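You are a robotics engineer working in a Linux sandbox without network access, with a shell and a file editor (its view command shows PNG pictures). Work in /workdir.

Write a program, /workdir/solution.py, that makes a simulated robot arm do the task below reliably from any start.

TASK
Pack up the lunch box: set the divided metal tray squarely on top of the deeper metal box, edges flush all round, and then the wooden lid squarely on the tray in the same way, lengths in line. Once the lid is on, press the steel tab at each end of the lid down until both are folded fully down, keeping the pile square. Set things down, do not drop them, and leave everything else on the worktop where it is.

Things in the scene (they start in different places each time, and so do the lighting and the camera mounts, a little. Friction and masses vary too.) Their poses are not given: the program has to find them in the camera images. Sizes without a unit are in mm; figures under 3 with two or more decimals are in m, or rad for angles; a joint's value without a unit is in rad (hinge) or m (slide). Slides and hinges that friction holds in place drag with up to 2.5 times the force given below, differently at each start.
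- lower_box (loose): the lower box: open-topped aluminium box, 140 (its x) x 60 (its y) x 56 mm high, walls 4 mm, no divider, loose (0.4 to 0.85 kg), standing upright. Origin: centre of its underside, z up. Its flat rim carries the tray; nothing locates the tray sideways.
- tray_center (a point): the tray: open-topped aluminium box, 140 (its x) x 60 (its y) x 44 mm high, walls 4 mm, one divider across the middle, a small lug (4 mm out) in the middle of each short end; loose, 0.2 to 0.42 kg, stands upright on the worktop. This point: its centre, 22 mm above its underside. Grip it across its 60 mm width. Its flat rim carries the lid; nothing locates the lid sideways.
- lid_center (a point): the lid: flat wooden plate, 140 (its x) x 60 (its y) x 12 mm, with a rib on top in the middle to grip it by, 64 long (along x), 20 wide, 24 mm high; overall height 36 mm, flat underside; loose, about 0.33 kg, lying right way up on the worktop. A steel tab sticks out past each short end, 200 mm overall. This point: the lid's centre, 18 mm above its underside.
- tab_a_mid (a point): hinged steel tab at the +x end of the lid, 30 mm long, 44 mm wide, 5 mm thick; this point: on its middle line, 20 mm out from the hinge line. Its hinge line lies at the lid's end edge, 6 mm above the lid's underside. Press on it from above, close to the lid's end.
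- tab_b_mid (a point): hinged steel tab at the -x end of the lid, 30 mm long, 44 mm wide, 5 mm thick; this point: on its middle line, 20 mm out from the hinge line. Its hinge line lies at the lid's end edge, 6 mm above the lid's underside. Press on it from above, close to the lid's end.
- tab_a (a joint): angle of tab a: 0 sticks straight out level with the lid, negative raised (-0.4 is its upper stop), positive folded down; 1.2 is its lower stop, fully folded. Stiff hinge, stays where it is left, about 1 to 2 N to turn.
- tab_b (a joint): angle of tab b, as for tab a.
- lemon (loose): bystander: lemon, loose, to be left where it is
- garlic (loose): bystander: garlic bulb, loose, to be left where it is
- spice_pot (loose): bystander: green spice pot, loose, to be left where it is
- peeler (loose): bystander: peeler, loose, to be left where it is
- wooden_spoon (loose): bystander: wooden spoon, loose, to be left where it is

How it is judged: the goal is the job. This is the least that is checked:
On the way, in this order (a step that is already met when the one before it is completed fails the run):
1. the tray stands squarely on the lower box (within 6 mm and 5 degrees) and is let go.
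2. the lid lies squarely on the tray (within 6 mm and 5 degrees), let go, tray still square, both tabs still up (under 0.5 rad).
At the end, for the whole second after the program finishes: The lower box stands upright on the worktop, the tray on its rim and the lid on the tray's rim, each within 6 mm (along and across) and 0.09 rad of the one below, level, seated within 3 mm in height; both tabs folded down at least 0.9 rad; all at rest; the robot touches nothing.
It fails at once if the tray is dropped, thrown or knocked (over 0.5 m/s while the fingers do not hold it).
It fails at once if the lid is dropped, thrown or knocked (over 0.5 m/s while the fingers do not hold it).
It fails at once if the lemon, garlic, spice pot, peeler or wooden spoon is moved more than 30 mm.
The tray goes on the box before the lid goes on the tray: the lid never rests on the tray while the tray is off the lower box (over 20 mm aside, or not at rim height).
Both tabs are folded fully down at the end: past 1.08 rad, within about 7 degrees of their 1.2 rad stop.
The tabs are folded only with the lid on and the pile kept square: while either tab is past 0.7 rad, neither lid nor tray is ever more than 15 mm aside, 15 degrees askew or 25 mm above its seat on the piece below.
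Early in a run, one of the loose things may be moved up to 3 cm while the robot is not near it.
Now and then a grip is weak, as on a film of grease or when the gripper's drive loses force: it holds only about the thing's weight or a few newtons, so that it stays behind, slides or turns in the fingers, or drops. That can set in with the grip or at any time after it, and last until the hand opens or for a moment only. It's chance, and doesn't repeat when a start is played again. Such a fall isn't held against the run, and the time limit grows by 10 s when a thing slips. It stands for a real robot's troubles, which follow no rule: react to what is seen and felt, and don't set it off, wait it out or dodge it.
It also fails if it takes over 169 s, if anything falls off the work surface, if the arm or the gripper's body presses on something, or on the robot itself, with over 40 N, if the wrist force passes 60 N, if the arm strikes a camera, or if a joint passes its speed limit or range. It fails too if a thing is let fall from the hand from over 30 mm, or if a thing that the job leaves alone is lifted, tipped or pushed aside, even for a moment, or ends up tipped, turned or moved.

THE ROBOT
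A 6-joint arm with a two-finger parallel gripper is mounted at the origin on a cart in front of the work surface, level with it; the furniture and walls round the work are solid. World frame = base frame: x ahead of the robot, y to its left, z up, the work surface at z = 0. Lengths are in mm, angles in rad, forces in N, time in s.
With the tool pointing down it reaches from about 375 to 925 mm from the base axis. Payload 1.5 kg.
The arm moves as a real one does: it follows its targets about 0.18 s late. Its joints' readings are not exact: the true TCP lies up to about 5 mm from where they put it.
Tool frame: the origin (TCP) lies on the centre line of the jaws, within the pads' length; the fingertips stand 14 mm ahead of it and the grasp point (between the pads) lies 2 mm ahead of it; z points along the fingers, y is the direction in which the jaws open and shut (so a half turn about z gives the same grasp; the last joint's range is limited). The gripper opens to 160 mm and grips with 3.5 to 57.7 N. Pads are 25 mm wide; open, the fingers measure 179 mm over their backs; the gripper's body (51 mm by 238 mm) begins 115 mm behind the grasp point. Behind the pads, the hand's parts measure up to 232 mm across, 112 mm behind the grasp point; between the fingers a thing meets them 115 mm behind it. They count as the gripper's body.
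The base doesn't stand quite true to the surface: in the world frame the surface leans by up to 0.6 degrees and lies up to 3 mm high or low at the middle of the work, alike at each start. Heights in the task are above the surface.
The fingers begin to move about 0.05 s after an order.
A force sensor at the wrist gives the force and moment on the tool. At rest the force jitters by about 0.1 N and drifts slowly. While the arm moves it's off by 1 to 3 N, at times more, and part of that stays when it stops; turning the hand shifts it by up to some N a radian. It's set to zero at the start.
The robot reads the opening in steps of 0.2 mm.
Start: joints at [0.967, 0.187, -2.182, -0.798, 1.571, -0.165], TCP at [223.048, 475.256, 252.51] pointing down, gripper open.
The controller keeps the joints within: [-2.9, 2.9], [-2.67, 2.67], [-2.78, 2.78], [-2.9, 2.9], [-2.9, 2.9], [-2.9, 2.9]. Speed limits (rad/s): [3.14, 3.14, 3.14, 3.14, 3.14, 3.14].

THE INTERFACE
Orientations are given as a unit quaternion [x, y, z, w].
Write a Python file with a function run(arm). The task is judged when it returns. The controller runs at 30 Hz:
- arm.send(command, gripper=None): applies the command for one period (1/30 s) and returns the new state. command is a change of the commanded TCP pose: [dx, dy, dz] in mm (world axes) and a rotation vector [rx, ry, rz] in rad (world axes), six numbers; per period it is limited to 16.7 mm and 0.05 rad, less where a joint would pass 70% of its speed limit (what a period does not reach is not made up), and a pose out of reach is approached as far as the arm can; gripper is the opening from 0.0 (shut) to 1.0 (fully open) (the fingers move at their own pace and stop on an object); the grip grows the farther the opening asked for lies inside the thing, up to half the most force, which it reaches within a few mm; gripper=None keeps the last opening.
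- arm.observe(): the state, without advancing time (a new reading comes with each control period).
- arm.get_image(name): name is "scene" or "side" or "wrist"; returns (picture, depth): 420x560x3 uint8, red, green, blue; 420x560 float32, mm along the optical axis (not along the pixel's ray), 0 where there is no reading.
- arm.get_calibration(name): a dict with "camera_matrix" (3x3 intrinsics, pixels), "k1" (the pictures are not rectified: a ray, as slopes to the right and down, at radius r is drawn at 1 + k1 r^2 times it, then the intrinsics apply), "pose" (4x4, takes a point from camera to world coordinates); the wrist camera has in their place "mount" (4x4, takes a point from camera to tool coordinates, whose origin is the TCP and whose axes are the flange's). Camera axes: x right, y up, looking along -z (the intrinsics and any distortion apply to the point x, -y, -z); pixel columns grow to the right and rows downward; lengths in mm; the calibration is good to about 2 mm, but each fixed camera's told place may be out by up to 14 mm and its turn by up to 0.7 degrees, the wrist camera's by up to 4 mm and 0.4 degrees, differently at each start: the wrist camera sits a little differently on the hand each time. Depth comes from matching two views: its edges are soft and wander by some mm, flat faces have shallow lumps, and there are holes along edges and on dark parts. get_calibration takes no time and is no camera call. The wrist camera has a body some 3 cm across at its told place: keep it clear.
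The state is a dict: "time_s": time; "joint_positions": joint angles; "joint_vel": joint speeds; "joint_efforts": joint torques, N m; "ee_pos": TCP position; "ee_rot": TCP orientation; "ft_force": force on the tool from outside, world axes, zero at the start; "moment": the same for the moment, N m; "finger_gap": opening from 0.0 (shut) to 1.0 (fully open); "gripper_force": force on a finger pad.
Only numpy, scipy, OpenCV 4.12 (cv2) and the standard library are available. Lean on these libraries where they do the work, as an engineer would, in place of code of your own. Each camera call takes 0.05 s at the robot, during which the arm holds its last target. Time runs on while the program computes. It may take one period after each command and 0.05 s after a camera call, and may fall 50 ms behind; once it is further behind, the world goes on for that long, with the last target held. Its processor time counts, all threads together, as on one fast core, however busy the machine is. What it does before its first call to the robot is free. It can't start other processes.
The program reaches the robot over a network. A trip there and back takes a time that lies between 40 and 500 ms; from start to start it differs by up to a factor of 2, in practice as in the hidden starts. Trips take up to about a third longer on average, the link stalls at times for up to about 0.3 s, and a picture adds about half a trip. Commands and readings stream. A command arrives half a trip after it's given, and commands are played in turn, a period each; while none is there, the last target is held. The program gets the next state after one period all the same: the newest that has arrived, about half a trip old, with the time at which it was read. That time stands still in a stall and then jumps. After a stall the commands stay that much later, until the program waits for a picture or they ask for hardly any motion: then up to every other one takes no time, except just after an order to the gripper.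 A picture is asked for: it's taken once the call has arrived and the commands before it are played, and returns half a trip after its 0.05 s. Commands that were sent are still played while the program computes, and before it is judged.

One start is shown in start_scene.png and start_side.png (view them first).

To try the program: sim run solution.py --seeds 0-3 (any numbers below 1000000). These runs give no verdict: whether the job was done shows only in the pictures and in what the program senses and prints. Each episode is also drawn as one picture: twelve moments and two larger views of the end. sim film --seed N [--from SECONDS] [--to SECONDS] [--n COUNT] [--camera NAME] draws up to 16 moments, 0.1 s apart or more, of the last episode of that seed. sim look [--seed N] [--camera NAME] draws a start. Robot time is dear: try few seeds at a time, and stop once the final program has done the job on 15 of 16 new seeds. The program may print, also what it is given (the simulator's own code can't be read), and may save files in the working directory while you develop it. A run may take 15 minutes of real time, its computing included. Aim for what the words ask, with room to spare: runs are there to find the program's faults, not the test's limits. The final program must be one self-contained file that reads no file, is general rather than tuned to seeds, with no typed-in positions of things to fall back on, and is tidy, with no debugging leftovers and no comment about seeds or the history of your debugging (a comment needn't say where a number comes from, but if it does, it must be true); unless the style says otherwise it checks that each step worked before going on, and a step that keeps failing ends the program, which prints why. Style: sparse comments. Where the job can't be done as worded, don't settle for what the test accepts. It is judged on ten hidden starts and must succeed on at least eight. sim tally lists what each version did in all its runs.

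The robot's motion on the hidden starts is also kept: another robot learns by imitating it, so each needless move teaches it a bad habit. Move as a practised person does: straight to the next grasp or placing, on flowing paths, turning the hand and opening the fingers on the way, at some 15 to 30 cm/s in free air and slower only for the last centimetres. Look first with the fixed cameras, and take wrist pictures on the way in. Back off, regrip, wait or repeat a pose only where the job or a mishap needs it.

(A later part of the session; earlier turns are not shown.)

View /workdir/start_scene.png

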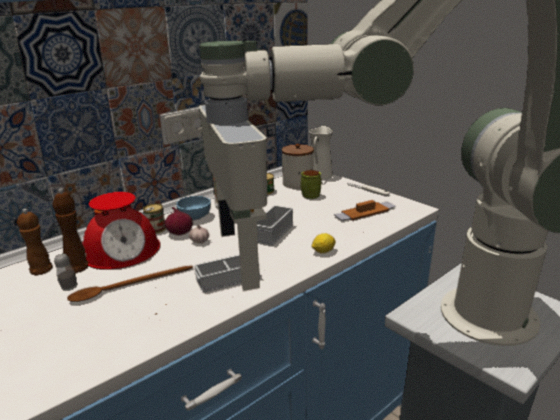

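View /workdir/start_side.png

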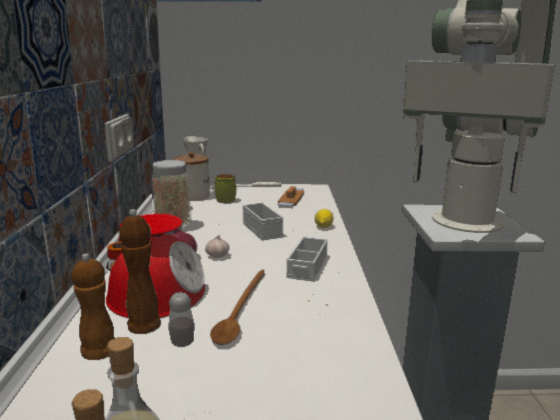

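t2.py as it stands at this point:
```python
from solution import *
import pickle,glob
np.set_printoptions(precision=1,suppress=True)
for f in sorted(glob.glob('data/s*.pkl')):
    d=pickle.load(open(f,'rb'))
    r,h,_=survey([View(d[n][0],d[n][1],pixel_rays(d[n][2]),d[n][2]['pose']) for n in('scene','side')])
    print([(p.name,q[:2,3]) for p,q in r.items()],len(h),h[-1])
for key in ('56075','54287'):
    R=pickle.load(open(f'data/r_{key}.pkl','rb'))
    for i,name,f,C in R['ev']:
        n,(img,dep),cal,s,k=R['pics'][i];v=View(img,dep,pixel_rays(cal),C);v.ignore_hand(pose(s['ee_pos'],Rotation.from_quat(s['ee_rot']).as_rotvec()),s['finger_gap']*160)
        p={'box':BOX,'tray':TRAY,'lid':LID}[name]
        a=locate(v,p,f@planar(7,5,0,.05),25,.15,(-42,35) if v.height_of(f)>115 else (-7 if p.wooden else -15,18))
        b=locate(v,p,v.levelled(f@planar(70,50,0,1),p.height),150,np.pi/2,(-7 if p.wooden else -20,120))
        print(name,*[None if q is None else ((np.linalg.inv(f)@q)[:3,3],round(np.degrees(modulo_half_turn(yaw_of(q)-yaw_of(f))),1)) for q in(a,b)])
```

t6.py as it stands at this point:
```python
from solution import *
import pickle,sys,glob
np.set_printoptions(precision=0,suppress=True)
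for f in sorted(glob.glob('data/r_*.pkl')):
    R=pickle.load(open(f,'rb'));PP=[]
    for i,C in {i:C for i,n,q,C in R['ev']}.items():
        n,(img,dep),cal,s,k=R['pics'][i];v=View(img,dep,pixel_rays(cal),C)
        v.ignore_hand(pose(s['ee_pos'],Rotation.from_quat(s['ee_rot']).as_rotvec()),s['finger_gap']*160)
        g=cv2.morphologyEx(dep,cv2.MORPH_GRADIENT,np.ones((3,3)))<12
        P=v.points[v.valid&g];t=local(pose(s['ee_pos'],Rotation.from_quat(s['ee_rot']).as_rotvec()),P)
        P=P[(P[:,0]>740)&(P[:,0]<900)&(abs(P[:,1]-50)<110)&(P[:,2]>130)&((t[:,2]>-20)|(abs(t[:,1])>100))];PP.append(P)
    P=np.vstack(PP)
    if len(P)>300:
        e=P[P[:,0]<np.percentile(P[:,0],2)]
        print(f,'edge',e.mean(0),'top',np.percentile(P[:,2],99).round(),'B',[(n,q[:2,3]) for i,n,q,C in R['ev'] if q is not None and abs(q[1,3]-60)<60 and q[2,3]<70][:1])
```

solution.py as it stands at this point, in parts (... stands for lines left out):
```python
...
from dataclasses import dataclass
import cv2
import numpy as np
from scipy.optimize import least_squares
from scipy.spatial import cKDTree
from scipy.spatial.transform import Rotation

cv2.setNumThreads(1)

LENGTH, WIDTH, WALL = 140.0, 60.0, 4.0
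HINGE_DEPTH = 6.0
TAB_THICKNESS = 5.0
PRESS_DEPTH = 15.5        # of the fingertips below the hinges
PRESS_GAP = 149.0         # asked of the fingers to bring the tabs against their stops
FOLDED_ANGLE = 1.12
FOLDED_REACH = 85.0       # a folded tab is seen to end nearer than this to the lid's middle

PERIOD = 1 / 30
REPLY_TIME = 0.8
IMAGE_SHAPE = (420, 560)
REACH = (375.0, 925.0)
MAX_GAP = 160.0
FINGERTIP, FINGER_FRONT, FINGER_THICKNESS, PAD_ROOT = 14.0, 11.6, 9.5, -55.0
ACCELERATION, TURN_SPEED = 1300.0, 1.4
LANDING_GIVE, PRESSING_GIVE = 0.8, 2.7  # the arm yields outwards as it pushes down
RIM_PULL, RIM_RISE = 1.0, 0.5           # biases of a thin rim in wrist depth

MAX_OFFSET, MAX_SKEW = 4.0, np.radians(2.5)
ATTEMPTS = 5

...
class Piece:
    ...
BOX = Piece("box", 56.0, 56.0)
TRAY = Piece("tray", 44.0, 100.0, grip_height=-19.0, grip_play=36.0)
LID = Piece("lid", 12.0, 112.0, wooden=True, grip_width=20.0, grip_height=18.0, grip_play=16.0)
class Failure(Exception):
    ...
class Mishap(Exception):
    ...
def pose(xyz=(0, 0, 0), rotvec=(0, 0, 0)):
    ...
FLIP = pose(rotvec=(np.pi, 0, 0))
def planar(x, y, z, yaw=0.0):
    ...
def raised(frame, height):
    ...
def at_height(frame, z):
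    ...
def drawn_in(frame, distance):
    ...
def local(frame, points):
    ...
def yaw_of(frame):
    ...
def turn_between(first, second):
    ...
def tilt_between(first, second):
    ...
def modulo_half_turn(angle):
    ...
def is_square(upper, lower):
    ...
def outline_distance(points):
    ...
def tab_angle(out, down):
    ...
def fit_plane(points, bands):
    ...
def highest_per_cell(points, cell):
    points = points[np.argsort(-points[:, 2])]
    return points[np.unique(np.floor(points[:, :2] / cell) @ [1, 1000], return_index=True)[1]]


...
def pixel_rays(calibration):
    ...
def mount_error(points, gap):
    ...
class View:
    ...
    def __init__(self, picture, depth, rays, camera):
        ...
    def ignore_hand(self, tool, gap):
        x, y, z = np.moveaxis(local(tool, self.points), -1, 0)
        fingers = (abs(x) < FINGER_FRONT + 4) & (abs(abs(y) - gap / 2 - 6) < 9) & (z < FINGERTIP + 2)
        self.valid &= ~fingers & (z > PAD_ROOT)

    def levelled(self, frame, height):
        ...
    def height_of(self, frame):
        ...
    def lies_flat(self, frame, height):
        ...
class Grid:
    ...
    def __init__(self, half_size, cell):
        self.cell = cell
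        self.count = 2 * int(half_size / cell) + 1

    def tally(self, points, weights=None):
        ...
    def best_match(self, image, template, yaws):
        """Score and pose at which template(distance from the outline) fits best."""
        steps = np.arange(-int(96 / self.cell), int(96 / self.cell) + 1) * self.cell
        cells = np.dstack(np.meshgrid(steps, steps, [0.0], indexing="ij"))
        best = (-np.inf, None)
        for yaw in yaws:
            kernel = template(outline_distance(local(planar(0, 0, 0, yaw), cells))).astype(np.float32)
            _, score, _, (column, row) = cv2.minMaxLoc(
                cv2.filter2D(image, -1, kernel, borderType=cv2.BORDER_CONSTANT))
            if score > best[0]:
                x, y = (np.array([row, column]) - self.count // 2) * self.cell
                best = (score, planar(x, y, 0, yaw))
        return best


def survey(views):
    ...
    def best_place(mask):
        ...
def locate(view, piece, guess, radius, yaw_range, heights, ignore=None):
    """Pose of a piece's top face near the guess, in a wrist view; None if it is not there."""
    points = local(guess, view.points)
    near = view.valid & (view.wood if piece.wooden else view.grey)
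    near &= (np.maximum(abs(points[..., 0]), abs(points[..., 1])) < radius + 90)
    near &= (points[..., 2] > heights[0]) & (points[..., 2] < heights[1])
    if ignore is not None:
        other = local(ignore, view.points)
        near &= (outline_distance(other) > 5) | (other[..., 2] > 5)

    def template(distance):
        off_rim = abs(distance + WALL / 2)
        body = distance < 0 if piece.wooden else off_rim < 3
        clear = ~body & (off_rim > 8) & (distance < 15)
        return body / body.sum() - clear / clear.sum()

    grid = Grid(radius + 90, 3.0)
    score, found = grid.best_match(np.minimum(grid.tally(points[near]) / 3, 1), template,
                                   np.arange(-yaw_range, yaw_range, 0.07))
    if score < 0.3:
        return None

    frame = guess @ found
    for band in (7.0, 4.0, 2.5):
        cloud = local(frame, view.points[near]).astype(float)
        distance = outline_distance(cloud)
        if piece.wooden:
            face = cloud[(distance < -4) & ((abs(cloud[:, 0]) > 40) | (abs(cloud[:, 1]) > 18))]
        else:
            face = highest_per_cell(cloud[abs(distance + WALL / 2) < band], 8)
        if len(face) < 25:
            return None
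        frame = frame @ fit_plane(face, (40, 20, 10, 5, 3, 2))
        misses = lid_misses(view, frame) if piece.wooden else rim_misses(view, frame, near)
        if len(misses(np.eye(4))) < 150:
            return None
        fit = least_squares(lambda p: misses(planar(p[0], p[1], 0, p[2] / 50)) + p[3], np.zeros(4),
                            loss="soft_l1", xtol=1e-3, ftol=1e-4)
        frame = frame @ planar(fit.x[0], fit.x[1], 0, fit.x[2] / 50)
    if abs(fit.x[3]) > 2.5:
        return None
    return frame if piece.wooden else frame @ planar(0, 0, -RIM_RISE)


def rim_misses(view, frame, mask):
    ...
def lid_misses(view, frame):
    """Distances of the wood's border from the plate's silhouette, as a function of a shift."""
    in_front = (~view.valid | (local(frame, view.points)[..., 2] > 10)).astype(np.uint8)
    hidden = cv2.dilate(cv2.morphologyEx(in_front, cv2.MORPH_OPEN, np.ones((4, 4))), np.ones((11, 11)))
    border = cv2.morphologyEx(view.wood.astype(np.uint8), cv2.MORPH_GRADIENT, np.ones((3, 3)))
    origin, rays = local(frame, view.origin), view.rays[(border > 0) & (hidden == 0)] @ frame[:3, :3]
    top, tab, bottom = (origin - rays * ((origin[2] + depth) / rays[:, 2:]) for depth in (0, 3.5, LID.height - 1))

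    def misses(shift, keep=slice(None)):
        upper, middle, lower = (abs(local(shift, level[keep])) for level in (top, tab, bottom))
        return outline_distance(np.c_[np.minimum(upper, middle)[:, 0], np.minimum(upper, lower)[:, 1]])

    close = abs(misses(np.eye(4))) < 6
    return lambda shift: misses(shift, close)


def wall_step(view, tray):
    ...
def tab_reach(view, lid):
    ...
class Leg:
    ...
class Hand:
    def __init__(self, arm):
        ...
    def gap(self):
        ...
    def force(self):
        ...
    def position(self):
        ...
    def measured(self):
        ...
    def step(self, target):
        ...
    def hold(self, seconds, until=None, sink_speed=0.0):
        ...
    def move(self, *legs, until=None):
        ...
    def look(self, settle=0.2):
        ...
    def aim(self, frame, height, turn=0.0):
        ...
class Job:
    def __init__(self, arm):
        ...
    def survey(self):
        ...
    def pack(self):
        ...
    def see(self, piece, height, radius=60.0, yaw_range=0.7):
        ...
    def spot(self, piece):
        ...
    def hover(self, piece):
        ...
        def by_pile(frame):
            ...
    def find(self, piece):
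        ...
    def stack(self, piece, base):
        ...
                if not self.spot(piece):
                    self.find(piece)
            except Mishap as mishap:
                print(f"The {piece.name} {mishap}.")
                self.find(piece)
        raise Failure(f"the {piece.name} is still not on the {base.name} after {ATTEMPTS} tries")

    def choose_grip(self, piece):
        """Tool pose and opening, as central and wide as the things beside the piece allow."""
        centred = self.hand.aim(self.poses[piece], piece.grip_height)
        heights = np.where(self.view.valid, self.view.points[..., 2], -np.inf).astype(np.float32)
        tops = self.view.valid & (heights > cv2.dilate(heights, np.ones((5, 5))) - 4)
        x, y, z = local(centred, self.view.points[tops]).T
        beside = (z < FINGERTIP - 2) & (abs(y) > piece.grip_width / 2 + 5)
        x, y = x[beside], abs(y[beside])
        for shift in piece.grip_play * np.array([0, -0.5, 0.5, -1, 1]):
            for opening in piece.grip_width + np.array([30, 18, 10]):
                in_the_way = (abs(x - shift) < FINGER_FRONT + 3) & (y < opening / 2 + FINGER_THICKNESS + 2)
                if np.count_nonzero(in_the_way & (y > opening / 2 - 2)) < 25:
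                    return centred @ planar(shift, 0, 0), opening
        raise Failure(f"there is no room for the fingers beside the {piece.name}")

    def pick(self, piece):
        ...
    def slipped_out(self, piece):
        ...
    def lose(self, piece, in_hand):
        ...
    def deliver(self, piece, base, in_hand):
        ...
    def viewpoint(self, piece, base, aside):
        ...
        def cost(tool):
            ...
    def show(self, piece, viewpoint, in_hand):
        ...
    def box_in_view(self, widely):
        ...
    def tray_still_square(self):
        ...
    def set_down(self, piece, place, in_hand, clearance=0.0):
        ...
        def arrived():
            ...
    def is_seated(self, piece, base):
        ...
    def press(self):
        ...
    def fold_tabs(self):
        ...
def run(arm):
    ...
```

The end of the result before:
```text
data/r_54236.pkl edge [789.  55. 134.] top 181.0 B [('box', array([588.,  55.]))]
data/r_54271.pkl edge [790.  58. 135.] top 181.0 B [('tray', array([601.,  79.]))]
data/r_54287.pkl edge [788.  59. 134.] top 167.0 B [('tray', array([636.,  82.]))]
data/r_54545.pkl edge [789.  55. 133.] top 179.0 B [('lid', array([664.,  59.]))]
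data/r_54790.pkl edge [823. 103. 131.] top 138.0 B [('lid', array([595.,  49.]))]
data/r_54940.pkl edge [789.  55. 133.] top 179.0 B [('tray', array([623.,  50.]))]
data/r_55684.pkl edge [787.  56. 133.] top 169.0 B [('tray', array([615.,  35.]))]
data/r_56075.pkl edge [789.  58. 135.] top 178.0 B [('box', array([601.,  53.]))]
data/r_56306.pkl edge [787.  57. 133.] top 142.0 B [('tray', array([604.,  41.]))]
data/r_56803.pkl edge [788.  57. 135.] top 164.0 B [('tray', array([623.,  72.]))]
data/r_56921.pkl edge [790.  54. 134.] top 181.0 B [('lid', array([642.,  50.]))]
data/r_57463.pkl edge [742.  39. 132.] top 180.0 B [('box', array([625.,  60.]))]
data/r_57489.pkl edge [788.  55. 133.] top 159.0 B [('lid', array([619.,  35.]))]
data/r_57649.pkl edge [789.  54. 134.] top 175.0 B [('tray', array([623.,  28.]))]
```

```bash
cd /workdir; python3 - <<'E'
s=open('solution.py').read()
def rep(a,b):
    global s
    assert s.count(a)==1,a
    s=s.replace(a,b)
rep('''    if abs(fit.x[3]) > 2.5:
        return None
    return frame if piece.wooden else frame @ planar(0, 0, -RIM_RISE)
''','''    if abs(fit.x[3]) > 2.5 or (piece.wooden and not has_rib(view, frame)):
        return None
    return frame if piece.wooden else frame @ planar(0, 0, -RIM_RISE)


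def has_rib(view, frame):
    x, y, z = local(frame, view.points[view.valid & view.wood]).T
    return np.count_nonzero((abs(x) < 30) & (abs(y) < 8) & (abs(z - RIB_HEIGHT) < 4)) > 100
''')
rep("HINGE_DEPTH = 6.0\nTAB_THICKNESS = 5.0\n","RIB_HEIGHT, HINGE_DEPTH, TAB_THICKNESS = 24.0, 6.0, 5.0\n")
rep("ACCELERATION, TURN_SPEED =","BODY_HALF_DEPTH, BODY_HALF_WIDTH, BODY_START = 25.5, 119.0, -112.0\nACCELERATION, TURN_SPEED =")
a=s.index("    def choose_grip(");b=s.index("    def pick(")
s=s[:a]+'''    def lean_clear(self, tool):
        """The tool pose, leaned aside if something tall stands in the way of the hand's body."""
        tall = self.view.points[self.view.valid & (self.view.points[..., 2] > tool[2, 3] + 80)]
        for lean in (0, 0.07, -0.07, 0.14, -0.14):
            leaned = tool @ pose(rotvec=(lean, 0, 0))
            x, y, z = local(leaned, tall).T
            inside = (abs(x) < BODY_HALF_DEPTH + 4) & (abs(y) < BODY_HALF_WIDTH + 4) & (z < BODY_START)
            if np.count_nonzero(inside) < 40:
                return leaned
        raise Failure("there is no room for the hand")

    def choose_grip(self, piece):
        """Tool pose and opening, as central and wide as the things beside the piece allow."""
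        view = self.view
        centred = self.hand.aim(self.poses[piece], piece.grip_height)
        heights = np.where(view.valid, view.points[..., 2], -np.inf).astype(np.float32)
        tops = view.valid & (heights > cv2.dilate(heights, np.ones((5, 5))) - 4)
        x, y, z = local(centred, view.points[tops]).T
        beside = (z < FINGERTIP - 2) & (abs(y) > piece.grip_width / 2 + 5)
        x, y = x[beside], abs(y[beside])
        for shift in piece.grip_play * np.array([0, -0.5, 0.5, -1, 1]):
            for opening in piece.grip_width + np.array([30, 18, 10]):
                inside = (abs(x - shift) < FINGER_FRONT + 3) & (y < opening / 2 + FINGER_THICKNESS + 2)
                if np.count_nonzero(inside) < 25:
                    return self.lean_clear(centred @ planar(shift, 0, 0)), opening
        raise Failure(f"there is no room for the fingers beside the {piece.name}")

'''+s[b:]
open('solution.py','w').write(s)
E
cat > t7.py <<'E'
from solution import *
import pickle,sys,glob,types
np.set_printoptions(precision=0,suppress=True)
for f in sorted(glob.glob('data/r_*.pkl')):
    R=pickle.load(open(f,'rb'));o=[]
    for i,name,q,C in R['ev']:
        if q is None:continue
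        n,(img,dep),cal,s,k=R['pics'][i];v=View(img,dep,pixel_rays(cal),C);T=pose(s['ee_pos'],Rotation.from_quat(s['ee_rot']).as_rotvec())
        v.ignore_hand(T,s['finger_gap']*160)
        if name=='lid':
            x, y, z = local(q, v.points[v.valid & v.wood]).T
            o.append(np.count_nonzero((abs(x) < 30) & (abs(y) < 8) & (abs(z - RIB_HEIGHT) < 4)))
        if name!='box' and q[2,3]<50:
            J=Job.__new__(Job);J.view=v;p=LID if name=='lid' else TRAY;J.poses={p:q};J.hand=Hand.__new__(Hand);J.hand.target=T
            try:g,op=J.choose_grip(p);o.append(f"{name}:{local(q,g[:3,3])[0]:.0f},{op},{tilt_between(g@FLIP,q):.2f}")
            except Failure as e:o.append(str(e))
    print(f[7:12],*o)
E
python3 t7.py
printf 'BODY_HALF_WIDTH = 136.0\n' > inj3.py; printf 'BODY_HALF_WIDTH = 163.0\n' > inj4.py
cat solution.py devtail.py inj3.py > dev1.py; cat solution.py devtail.py inj4.py > dev2.py; sim run dev1.py --seeds 18; sim run dev2.py --seeds 0
```

```text
54236 there is no room for the hand 1114 there is no room for the hand 2296 1648 1342
54253 there is no room for the hand 1106 there is no room for the hand 2177 1691 1522
54271 there is no room for the hand there is no room for the hand there is no room for the hand 1122 there is no room for the hand 2269 1574 1334
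54287 there is no room for the hand 961 there is no room for the hand 2199 1731
54545 there is no room for the hand tray:0,90.0,0.00 1072 there is no room for the hand 2337 0 lid:0,50.0,0.00 0 there is no room for the hand 0 there is no room for the hand 0 there is no room for the hand 0 there is no room for the hand
54790 there is no room for the hand 1144 there is no room for the hand 2381 1170 there is no room for the hand 2378 1728 1728 2045 1597 2346 1718 1558
54940 there is no room for the hand there is no room for the hand 1111 there is no room for the hand 2246 1671 1420
55101 there is no room for the hand 1117 there is no room for the hand 2260 1639 1503
55684 there is no room for the hand 1093 there is no room for the hand 2189 1644 1490
56017 there is no room for the hand 1131 there is no room for the hand 2233 1638 1496
56075 there is no room for the hand 996 there is no room for the hand 2098 1702
56306 there is no room for the hand 1175 there is no room for the hand 2321 1712 1522
56727 there is no room for the hand 1134 there is no room for the hand 2281 1660 1504
56803 there is no room for the hand 1089 there is no room for the hand 2203 1636 1381
56921 there is no room for the hand 1162 there is no room for the hand 789 there is no room for the hand 2236 1655 1547
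56998 there is no room for the hand 1080 there is no room for the hand 2337 1729 1556
57463 there is no room for the hand 1087 there is no room for the hand 2291 1643 1490
57489 there is no room for the hand 1141 there is no room for the hand 2333 1721 1539
57649 there is no room for the hand 1145 there is no room for the hand 2318 1647 1499
seed 18: ran (8.66 s, 0.27 s of it while the program computed)
  peaks (forces smoothed over 0.04 s; joint_speed as a share of its limit): {'wrist_N': 0.6, 'joint_speed': 0.32}
  printed:
      7.0 #135 mount [-1.5  0.6 -2. ]
      7.1 #135 tray [ 496.7 -206.    42.3] yaw 93.3 tilt 0.3 h 44.0
    Stopped: there is no room for the hand.
      7.1 #135 end
    key 54545
seed 18 drawn, picture: /workdir/pics/film_29_18.png
1 run
seed 0: ran (7.9 s, 0.27 s of it while the program computed)
  peaks (forces smoothed over 0.04 s; joint_speed as a share of its limit): {'wrist_N': 2.7, 'joint_speed': 0.28}
  printed:
      6.3 #108 mount [-1.1  1.3 -1.6]
      6.3 #108 tray [636.3  80.6  44.9] yaw 101.3 tilt 0.2 h 43.8
    Stopped: there is no room for the hand.
      6.3 #108 end
    key 54287
seed 0 drawn, picture: /workdir/pics/film_30_0.png
1 run
```

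```bash
cd /workdir; python3 - <<'E'
s=open('solution.py').read()
a='''        tall = self.view.points[self.view.valid & (self.view.points[..., 2] > tool[2, 3] + 80)]
'''
assert a in s
s=s.replace(a,'''        view = self.view
        smooth = cv2.morphologyEx(view.depth * view.valid, cv2.MORPH_GRADIENT, np.ones((5, 5))) < 25
        tall = view.points[view.valid & smooth & (view.points[..., 2] > tool[2, 3] + 80)]
''').replace('''            inside = (abs(x) < BODY_HALF_DEPTH + 4) & (abs(y) < BODY_HALF_WIDTH + 4) & (z < BODY_START)
            if np.count_nonzero(inside) < 40:
                return leaned
        raise Failure("there is no room for the hand")''','''            inside = (abs(x) < BODY_HALF_DEPTH + 4) & (abs(y) < BODY_HALF_WIDTH + 4) & (z < BODY_START)
            if np.count_nonzero(inside) < 40:
                return leaned
        raise Failure("there is no room for the hand")''')
open('solution.py','w').write(s)
E
python3 t7.py; cat > t8.py <<'E'
from solution import *
import pickle,glob
for f in sorted(glob.glob('data/r_*.pkl')):
    R=pickle.load(open(f,'rb'));o=[]
    for i,name,q,C in R['ev']:
        if q is None or name=='box' or q[2,3]>50:continue
        n,(img,dep),cal,s,k=R['pics'][i];view=View(img,dep,pixel_rays(cal),C);T=pose(s['ee_pos'],Rotation.from_quat(s['ee_rot']).as_rotvec())
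        view.ignore_hand(T,s['finger_gap']*160);tool=q@planar(0,0,18 if name=='lid' else -19)@FLIP
        smooth = cv2.morphologyEx(view.depth * view.valid, cv2.MORPH_GRADIENT, np.ones((5, 5))) < 25
        x,y,z=local(tool,view.points[view.valid&smooth]).T
        o.append((name,int(q[0,3]),[int(((abs(x)<29.5)&(abs(y)<w)&(z<-112)).sum()) for w in(123,135,150,170)]))
    print(f[7:12],o)
E
python3 t8.py
```

```text
54236 tray:-0,78.0,0.00 1114 lid:0,38.0,0.00 2296 1648 1342
54253 tray:0,78.0,0.00 1106 lid:-16,50.0,0.00 2177 1691 1522
54271 tray:-0,90.0,0.00 tray:0,90.0,0.00 tray:0,90.0,0.00 1122 lid:-0,50.0,0.00 2269 1574 1334
54287 tray:-0,78.0,0.00
54545 tray:-0,78.0,0.00
54790 tray:0,90.0,0.00 1144 lid:-0,38.0,0.00 2381 1170 lid:0,50.0,0.00 2378 1728 1728 2045 1597 2346 1718 1558
54940 tray:0,90.0,0.00 tray:0,90.0,0.00 1111 lid:0,38.0,0.00 2246 1671 1420
55101 tray:0,90.0,0.00 1117 lid:-0,38.0,0.00 2260 1639 1503
55684 tray:0,90.0,0.00 1093 lid:8,38.0,0.00 2189 1644 1490
56017 tray:0,70.0,0.00 1131 lid:-0,30.0,0.00 2233 1638 1496
56075 tray:0,70.0,0.00 996 lid:0,38.0,0.00 2098 1702
56306 tray:-0,78.0,0.00 1175 lid:0,38.0,0.00 2321 1712 1522
56727 tray:0,78.0,0.00 1134 lid:-0,38.0,0.00 2281 1660 1504
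56803 tray:0,78.0,0.00 1089 lid:-0,50.0,0.00 2203 1636 1381
56921 tray:0,90.0,0.00 1162 lid:0,50.0,0.00 789 lid:-0,50.0,0.00 2236 1655 1547
56998 tray:0,90.0,0.00 1080 lid:-8,30.0,0.00 2337 1729 1556
57463 tray:0,70.0,0.00 1087 lid:16,38.0,0.00 2291 1643 1490
57489 tray:-0,90.0,0.00 1141 lid:0,30.0,0.00 2333 1721 1539
57649 tray:-0,90.0,0.00 1145 lid:-0,50.0,0.00 2318 1647 1499
54236 [('tray', 512, [0, 0, 0, 0]), ('lid', 475, [0, 0, 0, 0])]
54253 [('tray', 503, [0, 0, 0, 0]), ('lid', 648, [0, 0, 0, 0])]
54271 [('tray', 600, [0, 0, 0, 0]), ('tray', 598, [0, 0, 0, 0]), ('tray', 599, [0, 0, 0, 0]), ('lid', 531, [0, 0, 0, 0])]
54287 [('tray', 636, [0, 0, 0, 453])]
54545 [('tray', 496, [0, 0, 0, 0])]
54790 [('tray', 512, [0, 0, 0, 0]), ('lid', 595, [0, 0, 0, 0]), ('lid', 595, [0, 0, 0, 0])]
54940 [('tray', 622, [0, 0, 0, 0]), ('tray', 612, [0, 0, 0, 0]), ('lid', 520, [0, 0, 0, 0])]
55101 [('tray', 531, [0, 0, 0, 0]), ('lid', 591, [0, 0, 0, 0])]
55684 [('tray', 615, [0, 0, 0, 0]), ('lid', 514, [0, 0, 0, 0])]
56017 [('tray', 616, [0, 0, 0, 0]), ('lid', 524, [0, 0, 0, 0])]
56075 [('tray', 501, [0, 0, 0, 0]), ('lid', 501, [0, 0, 0, 0])]
56306 [('tray', 604, [0, 0, 0, 0]), ('lid', 485, [0, 0, 0, 0])]
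56727 [('tray', 520, [0, 0, 0, 0]), ('lid', 584, [0, 0, 0, 0])]
56803 [('tray', 623, [0, 0, 0, 0]), ('lid', 485, [0, 0, 0, 0])]
56921 [('tray', 491, [0, 0, 0, 0]), ('lid', 641, [0, 0, 25, 658]), ('lid', 642, [0, 0, 12, 591])]
56998 [('tray', 586, [0, 0, 0, 0]), ('lid', 537, [0, 0, 0, 0])]
57463 [('tray', 495, [0, 0, 0, 0]), ('lid', 506, [0, 0, 0, 0])]
57489 [('tray', 483, [0, 0, 0, 0]), ('lid', 619, [0, 0, 0, 2])]
57649 [('tray', 623, [0, 0, 0, 239]), ('lid', 505, [0, 0, 0, 0])]
```

```bash
cd /workdir; python3 - <<'E'
s=open('solution.py').read()
def rep(a,b):
    global s
    assert s.count(a)==1,a
    s=s.replace(a,b)
rep('''        self.valid &= ~fingers & (z > PAD_ROOT)
''','''        hand = self.valid & (fingers | (z < PAD_ROOT))
        self.valid &= cv2.dilate(hand.astype(np.uint8), np.ones((9, 9))) == 0
''')
rep('''        view = self.view
        smooth = cv2.morphologyEx(view.depth * view.valid, cv2.MORPH_GRADIENT, np.ones((5, 5))) < 25
        tall = view.points[view.valid & smooth & (view.points[..., 2] > tool[2, 3] + 80)]
''','''        view = self.view
        smooth = cv2.morphologyEx(view.depth, cv2.MORPH_GRADIENT, np.ones((3, 3))) < 15
        tall = view.points[view.valid & smooth & (view.points[..., 2] > tool[2, 3] + 80)]
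''')
rep("np.ones((4, 4))), np.ones((11, 11)))","np.ones((4, 4))), np.ones((5, 5)))")
open('solution.py','w').write(s)
E
python3 t7.py; cat > t9.py <<'E'
from solution import *
import pickle,glob
np.set_printoptions(precision=1,suppress=True,linewidth=200)
for f in sorted(glob.glob('data/r_*.pkl')):
    R=pickle.load(open(f,'rb'));o=[]
    for i,name,q,C in R['ev']:
        if q is None:continue
        n,(img,dep),cal,s,k=R['pics'][i];v=View(img,dep,pixel_rays(cal),C);T=pose(s['ee_pos'],Rotation.from_quat(s['ee_rot']).as_rotvec())
        v.ignore_hand(T,s['finger_gap']*160);p={'box':BOX,'tray':TRAY,'lid':LID}[name]
        held=s['gripper_force']>10 and np.linalg.norm(T[:2,3]-q[:2,3])<30
        a=locate(v,p,q@planar(3,2,0),25,.15,(-42,35)) if held else locate(v,p,q@planar(15,12,0,.2),60,.7,(-7 if p.wooden else -15,18))
        o.append(name[0]+('H' if held else '')+(':None' if a is None else f":{np.linalg.norm(a[:3,3]-q[:3,3]):.1f}/{np.degrees(tilt_between(a,v.worktop)):.1f}"))
    print(f[7:12],*o)
E
python3 t9.py
```

```text
54236 tray:-0,90.0,0.00 1114 lid:0,50.0,0.00 1735 1648 1342
54253 tray:0,90.0,0.00 1106 lid:-0,50.0,0.00 1695 1691 1522
54271 tray:-0,90.0,0.00 tray:0,90.0,0.00 tray:0,90.0,0.00 1122 lid:-0,50.0,0.00 1724 1574 1334
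54287 tray:-0,90.0,0.00
54545 tray:-0,90.0,0.00
54790 tray:0,90.0,0.00 1144 lid:-0,50.0,0.00 1838 1170 lid:0,50.0,0.00 1798 1728 1728 2045 1597 1759 1718 1558
54940 tray:0,90.0,0.00 tray:0,90.0,0.00 1111 lid:0,50.0,0.00 1686 1671 1420
55101 tray:0,90.0,0.00 1117 lid:-0,50.0,0.00 1712 1639 1503
55684 tray:0,90.0,0.00 1093 lid:0,50.0,0.00 1617 1644 1490
56017 tray:0,90.0,0.00 1131 lid:-0,50.0,0.00 1717 1638 1496
56075 tray:0,90.0,0.00 996 lid:0,50.0,0.00 1599 1702
56306 tray:-0,90.0,0.00 1175 lid:0,50.0,0.00 1746 1712 1522
56727 tray:0,90.0,0.00 1134 lid:-0,50.0,0.00 1710 1660 1504
56803 tray:0,90.0,0.00 1089 lid:-0,50.0,0.00 1632 1636 1381
56921 tray:0,90.0,0.00 1162 lid:0,50.0,0.00 789 lid:-0,50.0,0.00 1680 1655 1547
56998 tray:0,90.0,0.00 1080 lid:-0,50.0,0.00 1774 1729 1556
57463 tray:0,90.0,0.00 1087 lid:-0,50.0,0.00 1732 1643 1490
57489 tray:-0,90.0,0.00 1141 lid:0,50.0,0.00 1747 1721 1539
57649 tray:-0,90.0,0.00 1145 lid:-0,50.0,0.00 1753 1647 1499
54236 t:0.8/0.4 tH:0.8/0.0 b:1.1/0.3 t:0.8/0.3 l:0.0/0.1 lH:0.1/0.3 t:1.2/0.4 l:0.0/0.1 l:0.0/0.2
54253 t:0.0/0.2 tH:0.0/0.6 b:0.2/0.4 t:0.0/0.4 l:0.0/0.1 lH:0.0/0.2 t:0.0/0.1 l:0.0/0.0 l:0.0/0.2
54271 t:0.0/0.1 t:0.0/0.4 t:0.0/0.3 tH:None b:0.0/0.3 t:0.0/0.5 l:0.0/0.0 lH:0.1/0.3 t:0.0/0.3 l:0.0/0.1 l:0.0/0.2
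54287 t:0.0/0.2
54545 t:0.0/0.3
54790 t:0.0/0.5 tH:None b:8.1/23.7 tH:None b:0.0/0.3 t:0.0/0.2 t:0.0/0.2 tH:None b:0.0/0.2 t:0.0/0.3 l:0.0/0.1 lH:0.0/0.1 t:0.0/0.2 t:0.0/0.2 tH:0.3/0.4 b:0.0/0.3 t:0.0/0.2 l:0.0/0.1 lH:0.1/0.1 t:0.0/0.2 l:0.0/0.1 l:0.0/0.1 l:0.1/0.1 l:0.0/0.0 lH:0.0/0.1 t:0.0/0.3 l:0.0/0.1 l:0.0/0.3
54940 t:0.7/0.2 t:0.7/0.4 tH:None b:1.1/0.2 t:0.7/0.2 l:0.0/0.0 lH:0.0/0.1 t:1.1/0.2 l:0.0/0.2 l:0.0/0.2
55101 t:0.0/0.3 tH:0.1/0.3 b:0.0/0.2 t:0.0/0.4 l:0.0/0.1 lH:0.0/0.1 t:0.0/0.4 l:0.0/0.0 l:0.0/0.3
55684 t:0.0/0.5 tH:None b:0.6/0.4 t:0.0/0.3 l:0.0/0.1 lH:0.1/0.4 t:0.0/0.5 l:0.0/0.1 l:0.0/0.2
56017 t:0.0/0.4 tH:None b:0.1/0.2 t:0.0/0.3 l:0.0/0.1 lH:0.0/0.1 t:0.0/0.5 l:0.0/0.1 l:0.0/0.2
56075 t:0.8/0.2 b:1.1/0.1 tH:0.9/0.3 t:0.8/0.4 l:0.7/0.0 t:1.3/0.3 lH:1.9/0.3 l:1.4/0.1
56306 t:0.0/0.3 tH:None b:0.4/1.0 t:0.0/0.4 l:0.0/0.0 lH:0.0/0.1 t:0.0/0.4 l:0.0/0.1 l:0.0/0.2
56727 t:0.0/0.3 tH:None b:0.6/0.7 t:0.0/0.3 l:0.0/0.1 lH:0.0/0.1 t:0.0/0.3 l:0.0/0.0 l:0.0/0.3
56803 t:0.9/0.5 tH:None b:1.0/0.2 t:0.8/0.4 l:0.0/0.1 lH:0.0/0.2 t:1.1/0.4 l:0.0/0.0 l:0.0/0.3
56921 t:0.0/0.1 tH:0.2/0.4 b:0.0/0.3 t:0.0/0.4 l:0.0/0.0 l:0.0/0.1 lH:0.1/0.1 t:0.0/0.1 l:0.0/0.1 l:0.0/0.3
56998 t:0.0/0.2 tH:None b:0.1/0.3 t:0.0/0.3 l:0.0/0.1 lH:0.0/0.2 t:0.0/0.3 l:0.0/0.1 l:0.0/0.4
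57463 t:0.0/0.2 tH:None b:0.0/0.3 t:0.0/0.5 l:0.1/0.1 lH:0.1/0.2 t:0.0/0.6 l:0.0/0.1 l:0.0/0.1
57489 t:0.0/0.3 tH:None b:0.1/0.1 t:0.0/0.2 l:0.0/0.1 lH:0.0/0.1 t:0.0/0.1 l:0.0/0.0 l:0.0/0.3
57649 t:0.0/0.2 tH:0.0/0.5 b:0.1/0.2 t:0.0/0.2 l:0.0/0.0 lH:0.1/0.1 t:0.0/0.3 l:0.0/0.1 l:0.0/0.2
```

```bash
cd /workdir; python3 - <<'E'
s=open('solution.py').read()
def rep(a,b):
    global s
    assert s.count(a)==1,a
    s=s.replace(a,b)
rep('''    score, found = grid.best_match(np.minimum(grid.tally(points[near]) / 3, 1), template,
                                   np.arange(-yaw_range, yaw_range, 0.07))
''','''    image = np.minimum(grid.tally(points[near]) / 3, 1)
    if not piece.wooden:
        tops = highest_per_cell(points[near], grid.cell)
        relief = grid.tally(tops, tops[:, 2] - heights[0])
        image *= cv2.morphologyEx(relief, cv2.MORPH_TOPHAT, np.ones((7, 7))) > 7
    score, found = grid.best_match(image, template, np.arange(-yaw_range, yaw_range, 0.07))
''')
rep("np.floor(points[:, :2] / cell)","np.round(points[:, :2] / cell)")
open('solution.py','w').write(s)
E
sed -i 's/^np.set_print.*/import solution\nSC=[0];bm=Grid.best_match\ndef w(*a):\n    r=bm(*a);SC[0]=r[0];return r\nGrid.best_match=w/; s/worktop)):.1f}"))/worktop)):.1f}")+f"[{SC[0]:.2f}]")/' t9.py; python3 t9.py
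```

```text
54236 t:1.1/0.4[0.83] tH:1.1/0.1[0.74] b:1.3/0.3[0.77] t:1.3/0.3[0.81] l:0.0/0.1[0.85] lH:0.1/0.3[0.60] t:1.4/0.3[0.84] l:0.0/0.1[0.85] l:0.0/0.2[0.84]
54253 t:0.6/0.3[0.82] tH:0.4/0.6[0.74] b:0.6/0.3[0.66] t:0.7/0.6[0.78] l:0.0/0.1[0.85] lH:0.0/0.2[0.57] t:0.6/0.4[0.86] l:0.0/0.0[0.85] l:0.0/0.2[0.85]
54271 t:0.5/0.2[0.84] t:0.5/0.3[0.76] t:0.5/0.3[0.79] tH:0.3/0.8[0.72] b:0.6/0.4[0.87] t:0.8/1.2[0.80] l:0.0/0.0[0.75] lH:0.1/0.3[0.61] t:0.6/0.5[0.88] l:0.0/0.1[0.84] l:0.0/0.2[0.85]
54287 t:0.5/0.2[0.83]
54545 t:0.4/0.3[0.84]
54790 t:0.5/0.5[0.80] tH:0.6/0.3[0.71] b:None[0.55] tH:0.6/0.4[0.70] b:0.5/0.4[0.91] t:0.6/0.4[0.84] t:0.6/0.4[0.84] tH:0.6/0.4[0.72] b:0.6/0.5[0.76] t:0.8/0.4[0.82] l:0.0/0.1[0.84] lH:0.0/0.1[0.61] t:0.6/0.6[0.93] t:0.6/0.4[0.79] tH:0.5/0.3[0.73] b:0.6/0.6[0.77] t:0.6/0.2[0.80] l:0.0/0.1[0.84] lH:0.1/0.1[0.61] t:0.6/0.5[0.93] l:0.0/0.1[0.84] l:0.0/0.1[0.84] l:0.1/0.1[0.82] l:0.0/0.0[0.76] lH:0.0/0.1[0.60] t:0.5/0.6[0.89] l:0.0/0.1[0.84] l:0.0/0.3[0.85]
54940 t:1.2/0.4[0.83] t:1.0/0.3[0.76] tH:1.3/0.4[0.71] b:1.4/0.4[0.80] t:1.2/0.2[0.82] l:0.0/0.0[0.85] lH:0.0/0.1[0.61] t:1.4/0.5[0.87] l:0.0/0.2[0.84] l:0.0/0.2[0.84]
55101 t:0.6/0.4[0.84] tH:0.4/0.3[0.74] b:0.5/0.4[0.93] t:0.6/0.7[0.79] l:0.0/0.1[0.86] lH:0.0/0.1[0.62] t:0.6/0.6[0.90] l:0.0/0.0[0.85] l:0.0/0.3[0.84]
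55684 t:0.6/0.5[0.84] tH:0.7/0.6[0.70] b:1.0/0.4[0.63] t:0.6/0.5[0.80] l:0.0/0.1[0.85] lH:0.1/0.4[0.60] t:0.6/1.0[0.86] l:0.0/0.1[0.85] l:0.0/0.2[0.84]
56017 t:0.5/0.4[0.81] tH:0.5/0.3[0.72] b:0.6/0.4[0.77] t:0.7/0.5[0.79] l:0.0/0.1[0.81] lH:0.0/0.1[0.58] t:0.7/0.9[0.89] l:0.0/0.1[0.84] l:0.0/0.2[0.85]
56075 t:1.2/0.4[0.85] b:1.4/0.4[0.94] tH:1.2/0.4[0.74] t:1.2/0.5[0.79] l:0.7/0.0[0.85] t:1.6/0.6[0.81] lH:1.9/0.3[0.61] l:1.4/0.1[0.84]
56306 t:0.5/0.4[0.82] tH:0.5/0.6[0.69] b:1.3/0.4[0.66] t:0.6/0.5[0.78] l:0.0/0.0[0.84] lH:0.0/0.1[0.60] t:0.5/0.6[0.87] l:0.0/0.1[0.85] l:0.0/0.2[0.85]
56727 t:0.5/0.4[0.82] tH:0.5/0.5[0.71] b:0.9/0.4[0.76] t:0.7/0.2[0.80] l:0.0/0.1[0.85] lH:0.0/0.1[0.61] t:0.5/0.6[0.87] l:0.0/0.0[0.85] l:0.0/0.3[0.85]
56803 t:1.3/0.3[0.82] tH:1.2/0.2[0.70] b:1.4/0.5[0.92] t:1.3/0.6[0.81] l:0.0/0.1[0.84] lH:0.0/0.2[0.60] t:1.4/0.6[0.85] l:0.0/0.0[0.85] l:0.0/0.3[0.84]
56921 t:0.4/0.1[0.82] tH:0.4/0.4[0.73] b:0.5/0.4[0.88] t:0.8/0.7[0.79] l:0.0/0.0[0.85] l:0.0/0.1[0.84] lH:0.1/0.1[0.60] t:0.5/0.4[0.90] l:0.0/0.1[0.85] l:0.0/0.3[0.84]
56998 t:0.4/0.1[0.85] tH:0.6/0.2[0.72] b:0.5/0.3[0.68] t:0.6/0.4[0.82] l:0.0/0.1[0.83] lH:0.0/0.2[0.60] t:0.6/0.5[0.89] l:0.0/0.1[0.84] l:0.0/0.4[0.84]
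57463 t:0.6/0.3[0.85] tH:0.4/0.4[0.72] b:0.6/0.6[0.92] t:0.6/0.8[0.80] l:0.1/0.1[0.81] lH:0.1/0.2[0.60] t:0.6/0.8[0.86] l:0.0/0.1[0.84] l:0.0/0.1[0.84]
57489 t:0.5/0.3[0.81] tH:0.4/0.3[0.73] b:0.4/0.3[0.87] t:0.6/0.2[0.79] l:0.0/0.1[0.84] lH:0.0/0.1[0.62] t:0.5/0.3[0.92] l:0.0/0.0[0.84] l:0.0/0.3[0.84]
57649 t:0.5/0.2[0.85] tH:0.4/0.6[0.75] b:0.6/0.4[0.72] t:0.8/0.4[0.78] l:0.0/0.0[0.84] lH:0.1/0.1[0.59] t:0.6/0.7[0.89] l:0.0/0.1[0.85] l:0.0/0.2[0.84]
```

```bash
cd /workdir; python3 - <<'E'
s=open('solution.py').read()
def rep(a,b):
    global s
    assert s.count(a)==1,a
    s=s.replace(a,b)
rep("np.round(points[:, :2] / cell)","np.floor(points[:, :2] / cell)")
rep("2 * int(half_size / cell) + 1","2 * int(half_size / cell)")
rep("- self.count // 2) * self.cell","- (self.count - 1) / 2) * self.cell")
rep("score < 0.3:","score < 0.38:")
open('solution.py','w').write(s)
E
python3 t9.py | cut -c1-200; python3 t2.py 2>/dev/null| head -6
cat solution.py devtail.py inj3.py > dev1.py; cat solution.py devtail.py inj4.py > dev2.py; sim run dev1.py --seeds 18; sim run dev2.py --seeds 0
```

```text
54236 t:0.8/0.4[0.76] tH:0.8/0.0[0.80] b:1.1/0.3[0.79] t:0.8/0.3[0.78] l:0.0/0.1[0.84] lH:0.1/0.3[0.59] t:1.2/0.4[0.85] l:0.0/0.1[0.84] l:0.0/0.2[0.83]
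54253 t:0.0/0.2[0.79] tH:0.0/0.6[0.77] b:0.2/0.4[0.64] t:0.0/0.4[0.76] l:0.0/0.1[0.85] lH:0.0/0.2[0.56] t:0.0/0.1[0.84] l:0.0/0.0[0.84] l:0.0/0.2[0.85]
54271 t:0.0/0.1[0.81] t:0.0/0.4[0.72] t:0.0/0.3[0.73] tH:0.3/1.4[0.74] b:0.0/0.3[0.89] t:0.0/0.5[0.76] l:0.0/0.0[0.76] lH:0.1/0.3[0.60] t:0.0/0.3[0.87] l:0.0/0.1[0.82] l:0.0/0.2[0.84]
54287 t:0.0/0.2[0.80]
54545 t:0.0/0.3[0.82]
54790 t:0.0/0.5[0.77] tH:0.3/0.4[0.79] b:1.2/11.0[0.54] tH:0.4/0.4[0.78] b:0.0/0.3[0.84] t:0.0/0.2[0.77] t:0.0/0.2[0.77] tH:0.3/0.5[0.80] b:0.0/0.2[0.73] t:0.0/0.3[0.77] l:0.0/0.1[0.84] lH:0.0/0.1[0.6
54940 t:0.7/0.2[0.79] t:0.7/0.4[0.73] tH:1.7/1.0[0.72] b:1.1/0.2[0.79] t:0.7/0.2[0.79] l:0.0/0.0[0.84] lH:0.0/0.1[0.60] t:1.1/0.2[0.89] l:0.0/0.2[0.82] l:0.0/0.2[0.83]
55101 t:0.0/0.3[0.79] tH:0.1/0.3[0.78] b:0.0/0.2[0.90] t:0.0/0.4[0.73] l:0.0/0.1[0.85] lH:0.0/0.1[0.60] t:0.0/0.4[0.84] l:0.0/0.0[0.84] l:0.0/0.3[0.83]
55684 t:0.0/0.5[0.76] tH:0.4/0.6[0.77] b:0.6/0.4[0.59] t:0.0/0.3[0.74] l:0.0/0.1[0.85] lH:0.1/0.4[0.60] t:0.0/0.5[0.84] l:0.0/0.1[0.84] l:0.0/0.2[0.83]
56017 t:0.0/0.4[0.76] tH:0.3/0.1[0.77] b:0.1/0.2[0.77] t:0.0/0.3[0.75] l:0.0/0.1[0.81] lH:0.0/0.1[0.58] t:0.0/0.5[0.83] l:0.0/0.1[0.84] l:0.0/0.2[0.84]
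56075 t:0.8/0.2[0.79] b:1.1/0.1[0.89] tH:0.9/0.3[0.78] t:0.8/0.4[0.79] l:0.7/0.0[0.84] t:1.3/0.3[0.83] lH:1.9/0.3[0.60] l:1.4/0.1[0.84]
56306 t:0.0/0.3[0.79] tH:0.2/0.3[0.79] b:0.5/0.7[0.63] t:0.0/0.4[0.76] l:0.0/0.0[0.83] lH:0.0/0.1[0.60] t:0.0/0.4[0.83] l:0.0/0.1[0.84] l:0.0/0.2[0.84]
56727 t:0.0/0.3[0.79] tH:3.0/3.5[0.74] b:0.6/0.7[0.76] t:0.0/0.3[0.75] l:0.0/0.1[0.83] lH:0.0/0.1[0.59] t:0.0/0.3[0.85] l:0.0/0.0[0.84] l:0.0/0.3[0.84]
56803 t:0.9/0.5[0.76] tH:0.9/0.3[0.75] b:1.0/0.2[0.92] t:0.8/0.4[0.77] l:0.0/0.1[0.84] lH:0.0/0.2[0.59] t:1.1/0.4[0.90] l:0.0/0.0[0.84] l:0.0/0.3[0.83]
56921 t:0.0/0.1[0.80] tH:0.2/0.4[0.78] b:0.0/0.3[0.84] t:0.0/0.4[0.75] l:0.0/0.0[0.84] l:0.0/0.1[0.83] lH:0.1/0.1[0.60] t:0.0/0.1[0.88] l:0.0/0.1[0.84] l:0.0/0.3[0.83]
56998 t:0.0/0.2[0.79] tH:0.2/0.1[0.77] b:0.1/0.3[0.66] t:0.0/0.3[0.78] l:0.0/0.1[0.83] lH:0.0/0.2[0.59] t:0.0/0.3[0.88] l:0.0/0.1[0.84] l:0.0/0.4[0.83]
57463 t:0.0/0.2[0.76] tH:0.0/0.3[0.76] b:0.0/0.3[0.89] t:0.0/0.5[0.76] l:0.1/0.1[0.80] lH:0.1/0.2[0.58] t:0.0/0.6[0.84] l:0.0/0.1[0.83] l:0.0/0.1[0.84]
57489 t:0.0/0.3[0.79] tH:0.0/0.1[0.78] b:0.1/0.1[0.82] t:0.0/0.2[0.77] l:0.0/0.1[0.83] lH:0.0/0.1[0.62] t:0.0/0.1[0.87] l:0.0/0.0[0.83] l:0.0/0.3[0.83]
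57649 t:0.0/0.2[0.80] tH:0.0/0.5[0.76] b:0.1/0.2[0.68] t:0.0/0.2[0.77] l:0.0/0.0[0.84] lH:0.1/0.1[0.57] t:0.0/0.3[0.87] l:0.0/0.1[0.84] l:0.0/0.2[0.84]
[('box', array([587.,  63.])), ('tray', array([ 521., -195.])), ('lid', array([479., 297.]))] 1164 [650.9 649.2  12. ]
[('box', array([497., 297.])), ('tray', array([635.,  81.])), ('lid', array([ 479., -153.]))] 1248 [658.2 648.2  14.1]
[('box', array([599.,  57.])), ('tray', array([ 509., -207.])), ('lid', array([503., 327.]))] 1165 [660.6 642.3  13.6]
[('box', array([ 497., -153.])), ('tray', array([629.,  81.])), ('lid', array([509., 297.]))] 1257 [651.4 643.   12.8]
[('box', array([ 485., -147.])), ('tray', array([521., 315.])), ('lid', array([587.,  51.]))] 1121 [658.2 640.5   9.6]
[('box', array([527., 303.])), ('tray', array([623.,  51.])), ('lid', array([ 521., -171.]))] 1204 [650.6 649.1   9.4]
seed 18: ran (48.94 s, 0.87 s of it while the program computed)
  peaks (forces smoothed over 0.04 s; joint_speed as a share of its limit): {'wrist_N': 8.75, 'joint_speed': 0.44}
  printed:
      7.0 #135 mount [-1.5  0.6 -2. ]
      7.1 #135 tray [ 496.6 -206.2   42.4] yaw 93.5 tilt 0.4 h 44.1
     13.2 #292 tray [575.2 241.  122.4] yaw 67.2 tilt 0.1 h 121.0
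     13.3 #292 box [495.6 311.4  57.9] yaw 67.5 tilt 0.1 h 56.5
     15.3 #354 landed True inhand [  1.3   0.  -19.4] err [1.1 0.3 1.2] cmd -1.0 F [-1.9 -0.8 10.6] steps 62
     17.2 #384 tray [497.7 311.9 102.7] yaw 67.4 tilt 0.3 h 100.4
     17.2 #384 sq True [ 1.5 -1.7] -0.03
     19.8 #440 lid [664.1  58.5  12. ] yaw 101.5 tilt 0.1 h 12.0
     24.8 #560 lid [574.3 232.2 135.7] yaw 67.3 tilt 7.1 h 135.7
     24.8 #560 tray [497.2 313.  100.9] yaw 67.1 tilt 0.4 h 100.6
     24.8 #560 sq True [0.8 0.9] -0.32
     24.8 #560 wall 0.88
     26.9 #621 landed True inhand [ 1.6 -2.1 18.5] err [1.2 0.2 1.6] cmd -1.0 F [-1.6 -0.6  8.2] steps 61
     30.3 #699 lid [491.8 315.2 113.7] yaw 66.9 tilt 0.1 h 112.4
     30.3 #699 sq False [-0.   5.8] -0.18
    The lid is not square on the tray.
     30.4 #699 lid [491.8 315.2 113.7] yaw 66.9 tilt 0.1 h 112.4
     35.6 #832 lid [581.5 249.5 132.4] yaw 66.9 tilt 0.4 h 131.2
     35.6 #832 tray [498.1 312.2 101.9] yaw 67.1 tilt 0.3 h 100.7
     35.6 #832 sq True [-0.5 -1.2] -0.02
     35.6 #832 wall 0.56
     37.7 #894 landed True inhand [-1.1  0.  19.8] err [ 0.9 -0.6  0.5] cmd -1.0 F [-1.1 -0.7  6. ] steps 62
     41.2 #971 lid [499.6 311.5 113.7] yaw 67.0 tilt 0.1 h 112.4
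     41.2 #971 sq True [ 0.  -1.6] -0.12
     44.7 #1075 press 1.27 depth 15.67 F [-2.5  0.7  9.3] steps 104
     45.9 #1084 lid [497.6 310.8 114.5] yaw 67.5 tilt 0.2 h 112.6
     45.9 #1084 sq True [-1.4  1.6] 0.5
     45.9 #1084 tab 80.31
    The lunch box is packed.
     45.9 #1084 end
    key 54545
seed 18 drawn, picture: /workdir/pics/film_31_18.png
1 run
seed 0: ran (42.12 s, 0.69 s of it while the program computed)
  peaks (forces smoothed over 0.04 s; joint_speed as a share of its limit): {'wrist_N': 13.02, 'joint_speed': 0.59}
  printed:
      6.2 #108 mount [-1.2  1.3 -1.7]
      6.3 #108 tray [636.2  80.7  44.9] yaw 101.4 tilt 0.2 h 43.9
     11.7 #244 tray [ 565.1 -242.7  120.5] yaw 59.9 tilt 3.2 h 121.1
     11.8 #244 box [ 501.6 -157.4   56.4] yaw 64.5 tilt 0.4 h 56.3
     14.3 #320 landed True inhand [  1.3   0.8 -17.6] err [-0.3 -0.2 -0.5] cmd -1.2 F [-1.   0.1  3.3] steps 76
     16.3 #349 tray [ 501.3 -158.   100.7] yaw 64.6 tilt 0.2 h 99.9
     16.3 #349 sq True [-0.8  0.3] 0.07
     20.2 #436 lid [508.6 284.2  14.3] yaw 63.9 tilt 0.0 h 11.9
     26.9 #614 lid [ 574.7 -242.7  132.9] yaw 64.7 tilt 0.0 h 133.5
     26.9 #614 tray [ 501.5 -158.2  100.3] yaw 64.7 tilt 0.3 h 100.1
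     26.9 #614 sq True [-0.1 -0.2] 0.07
     26.9 #614 wall 0.1
     30.4 #715 landed True inhand [-0.6  0.  19.3] err [-0.1 -0.4 -1.1] cmd -3.8 F [-0.8  0.5  5.1] steps 101
     34.1 #793 lid [ 503.2 -159.4  111.3] yaw 64.7 tilt 0.1 h 111.6
     34.1 #793 sq True [-0.3 -2. ] 0.04
     37.5 #897 press 1.3 depth 16.88 F [-0.5  0.4  8.2] steps 104
     38.9 #906 lid [ 502.7 -158.3  112.3] yaw 65.0 tilt 0.3 h 111.8
     38.9 #906 sq True [0.7 0.9] 0.28
     38.9 #906 tab 79.54
    The lunch box is packed.
     38.9 #906 end
    key 54287
seed 0 drawn, picture: /workdir/pics/film_32_0.png
1 run
```

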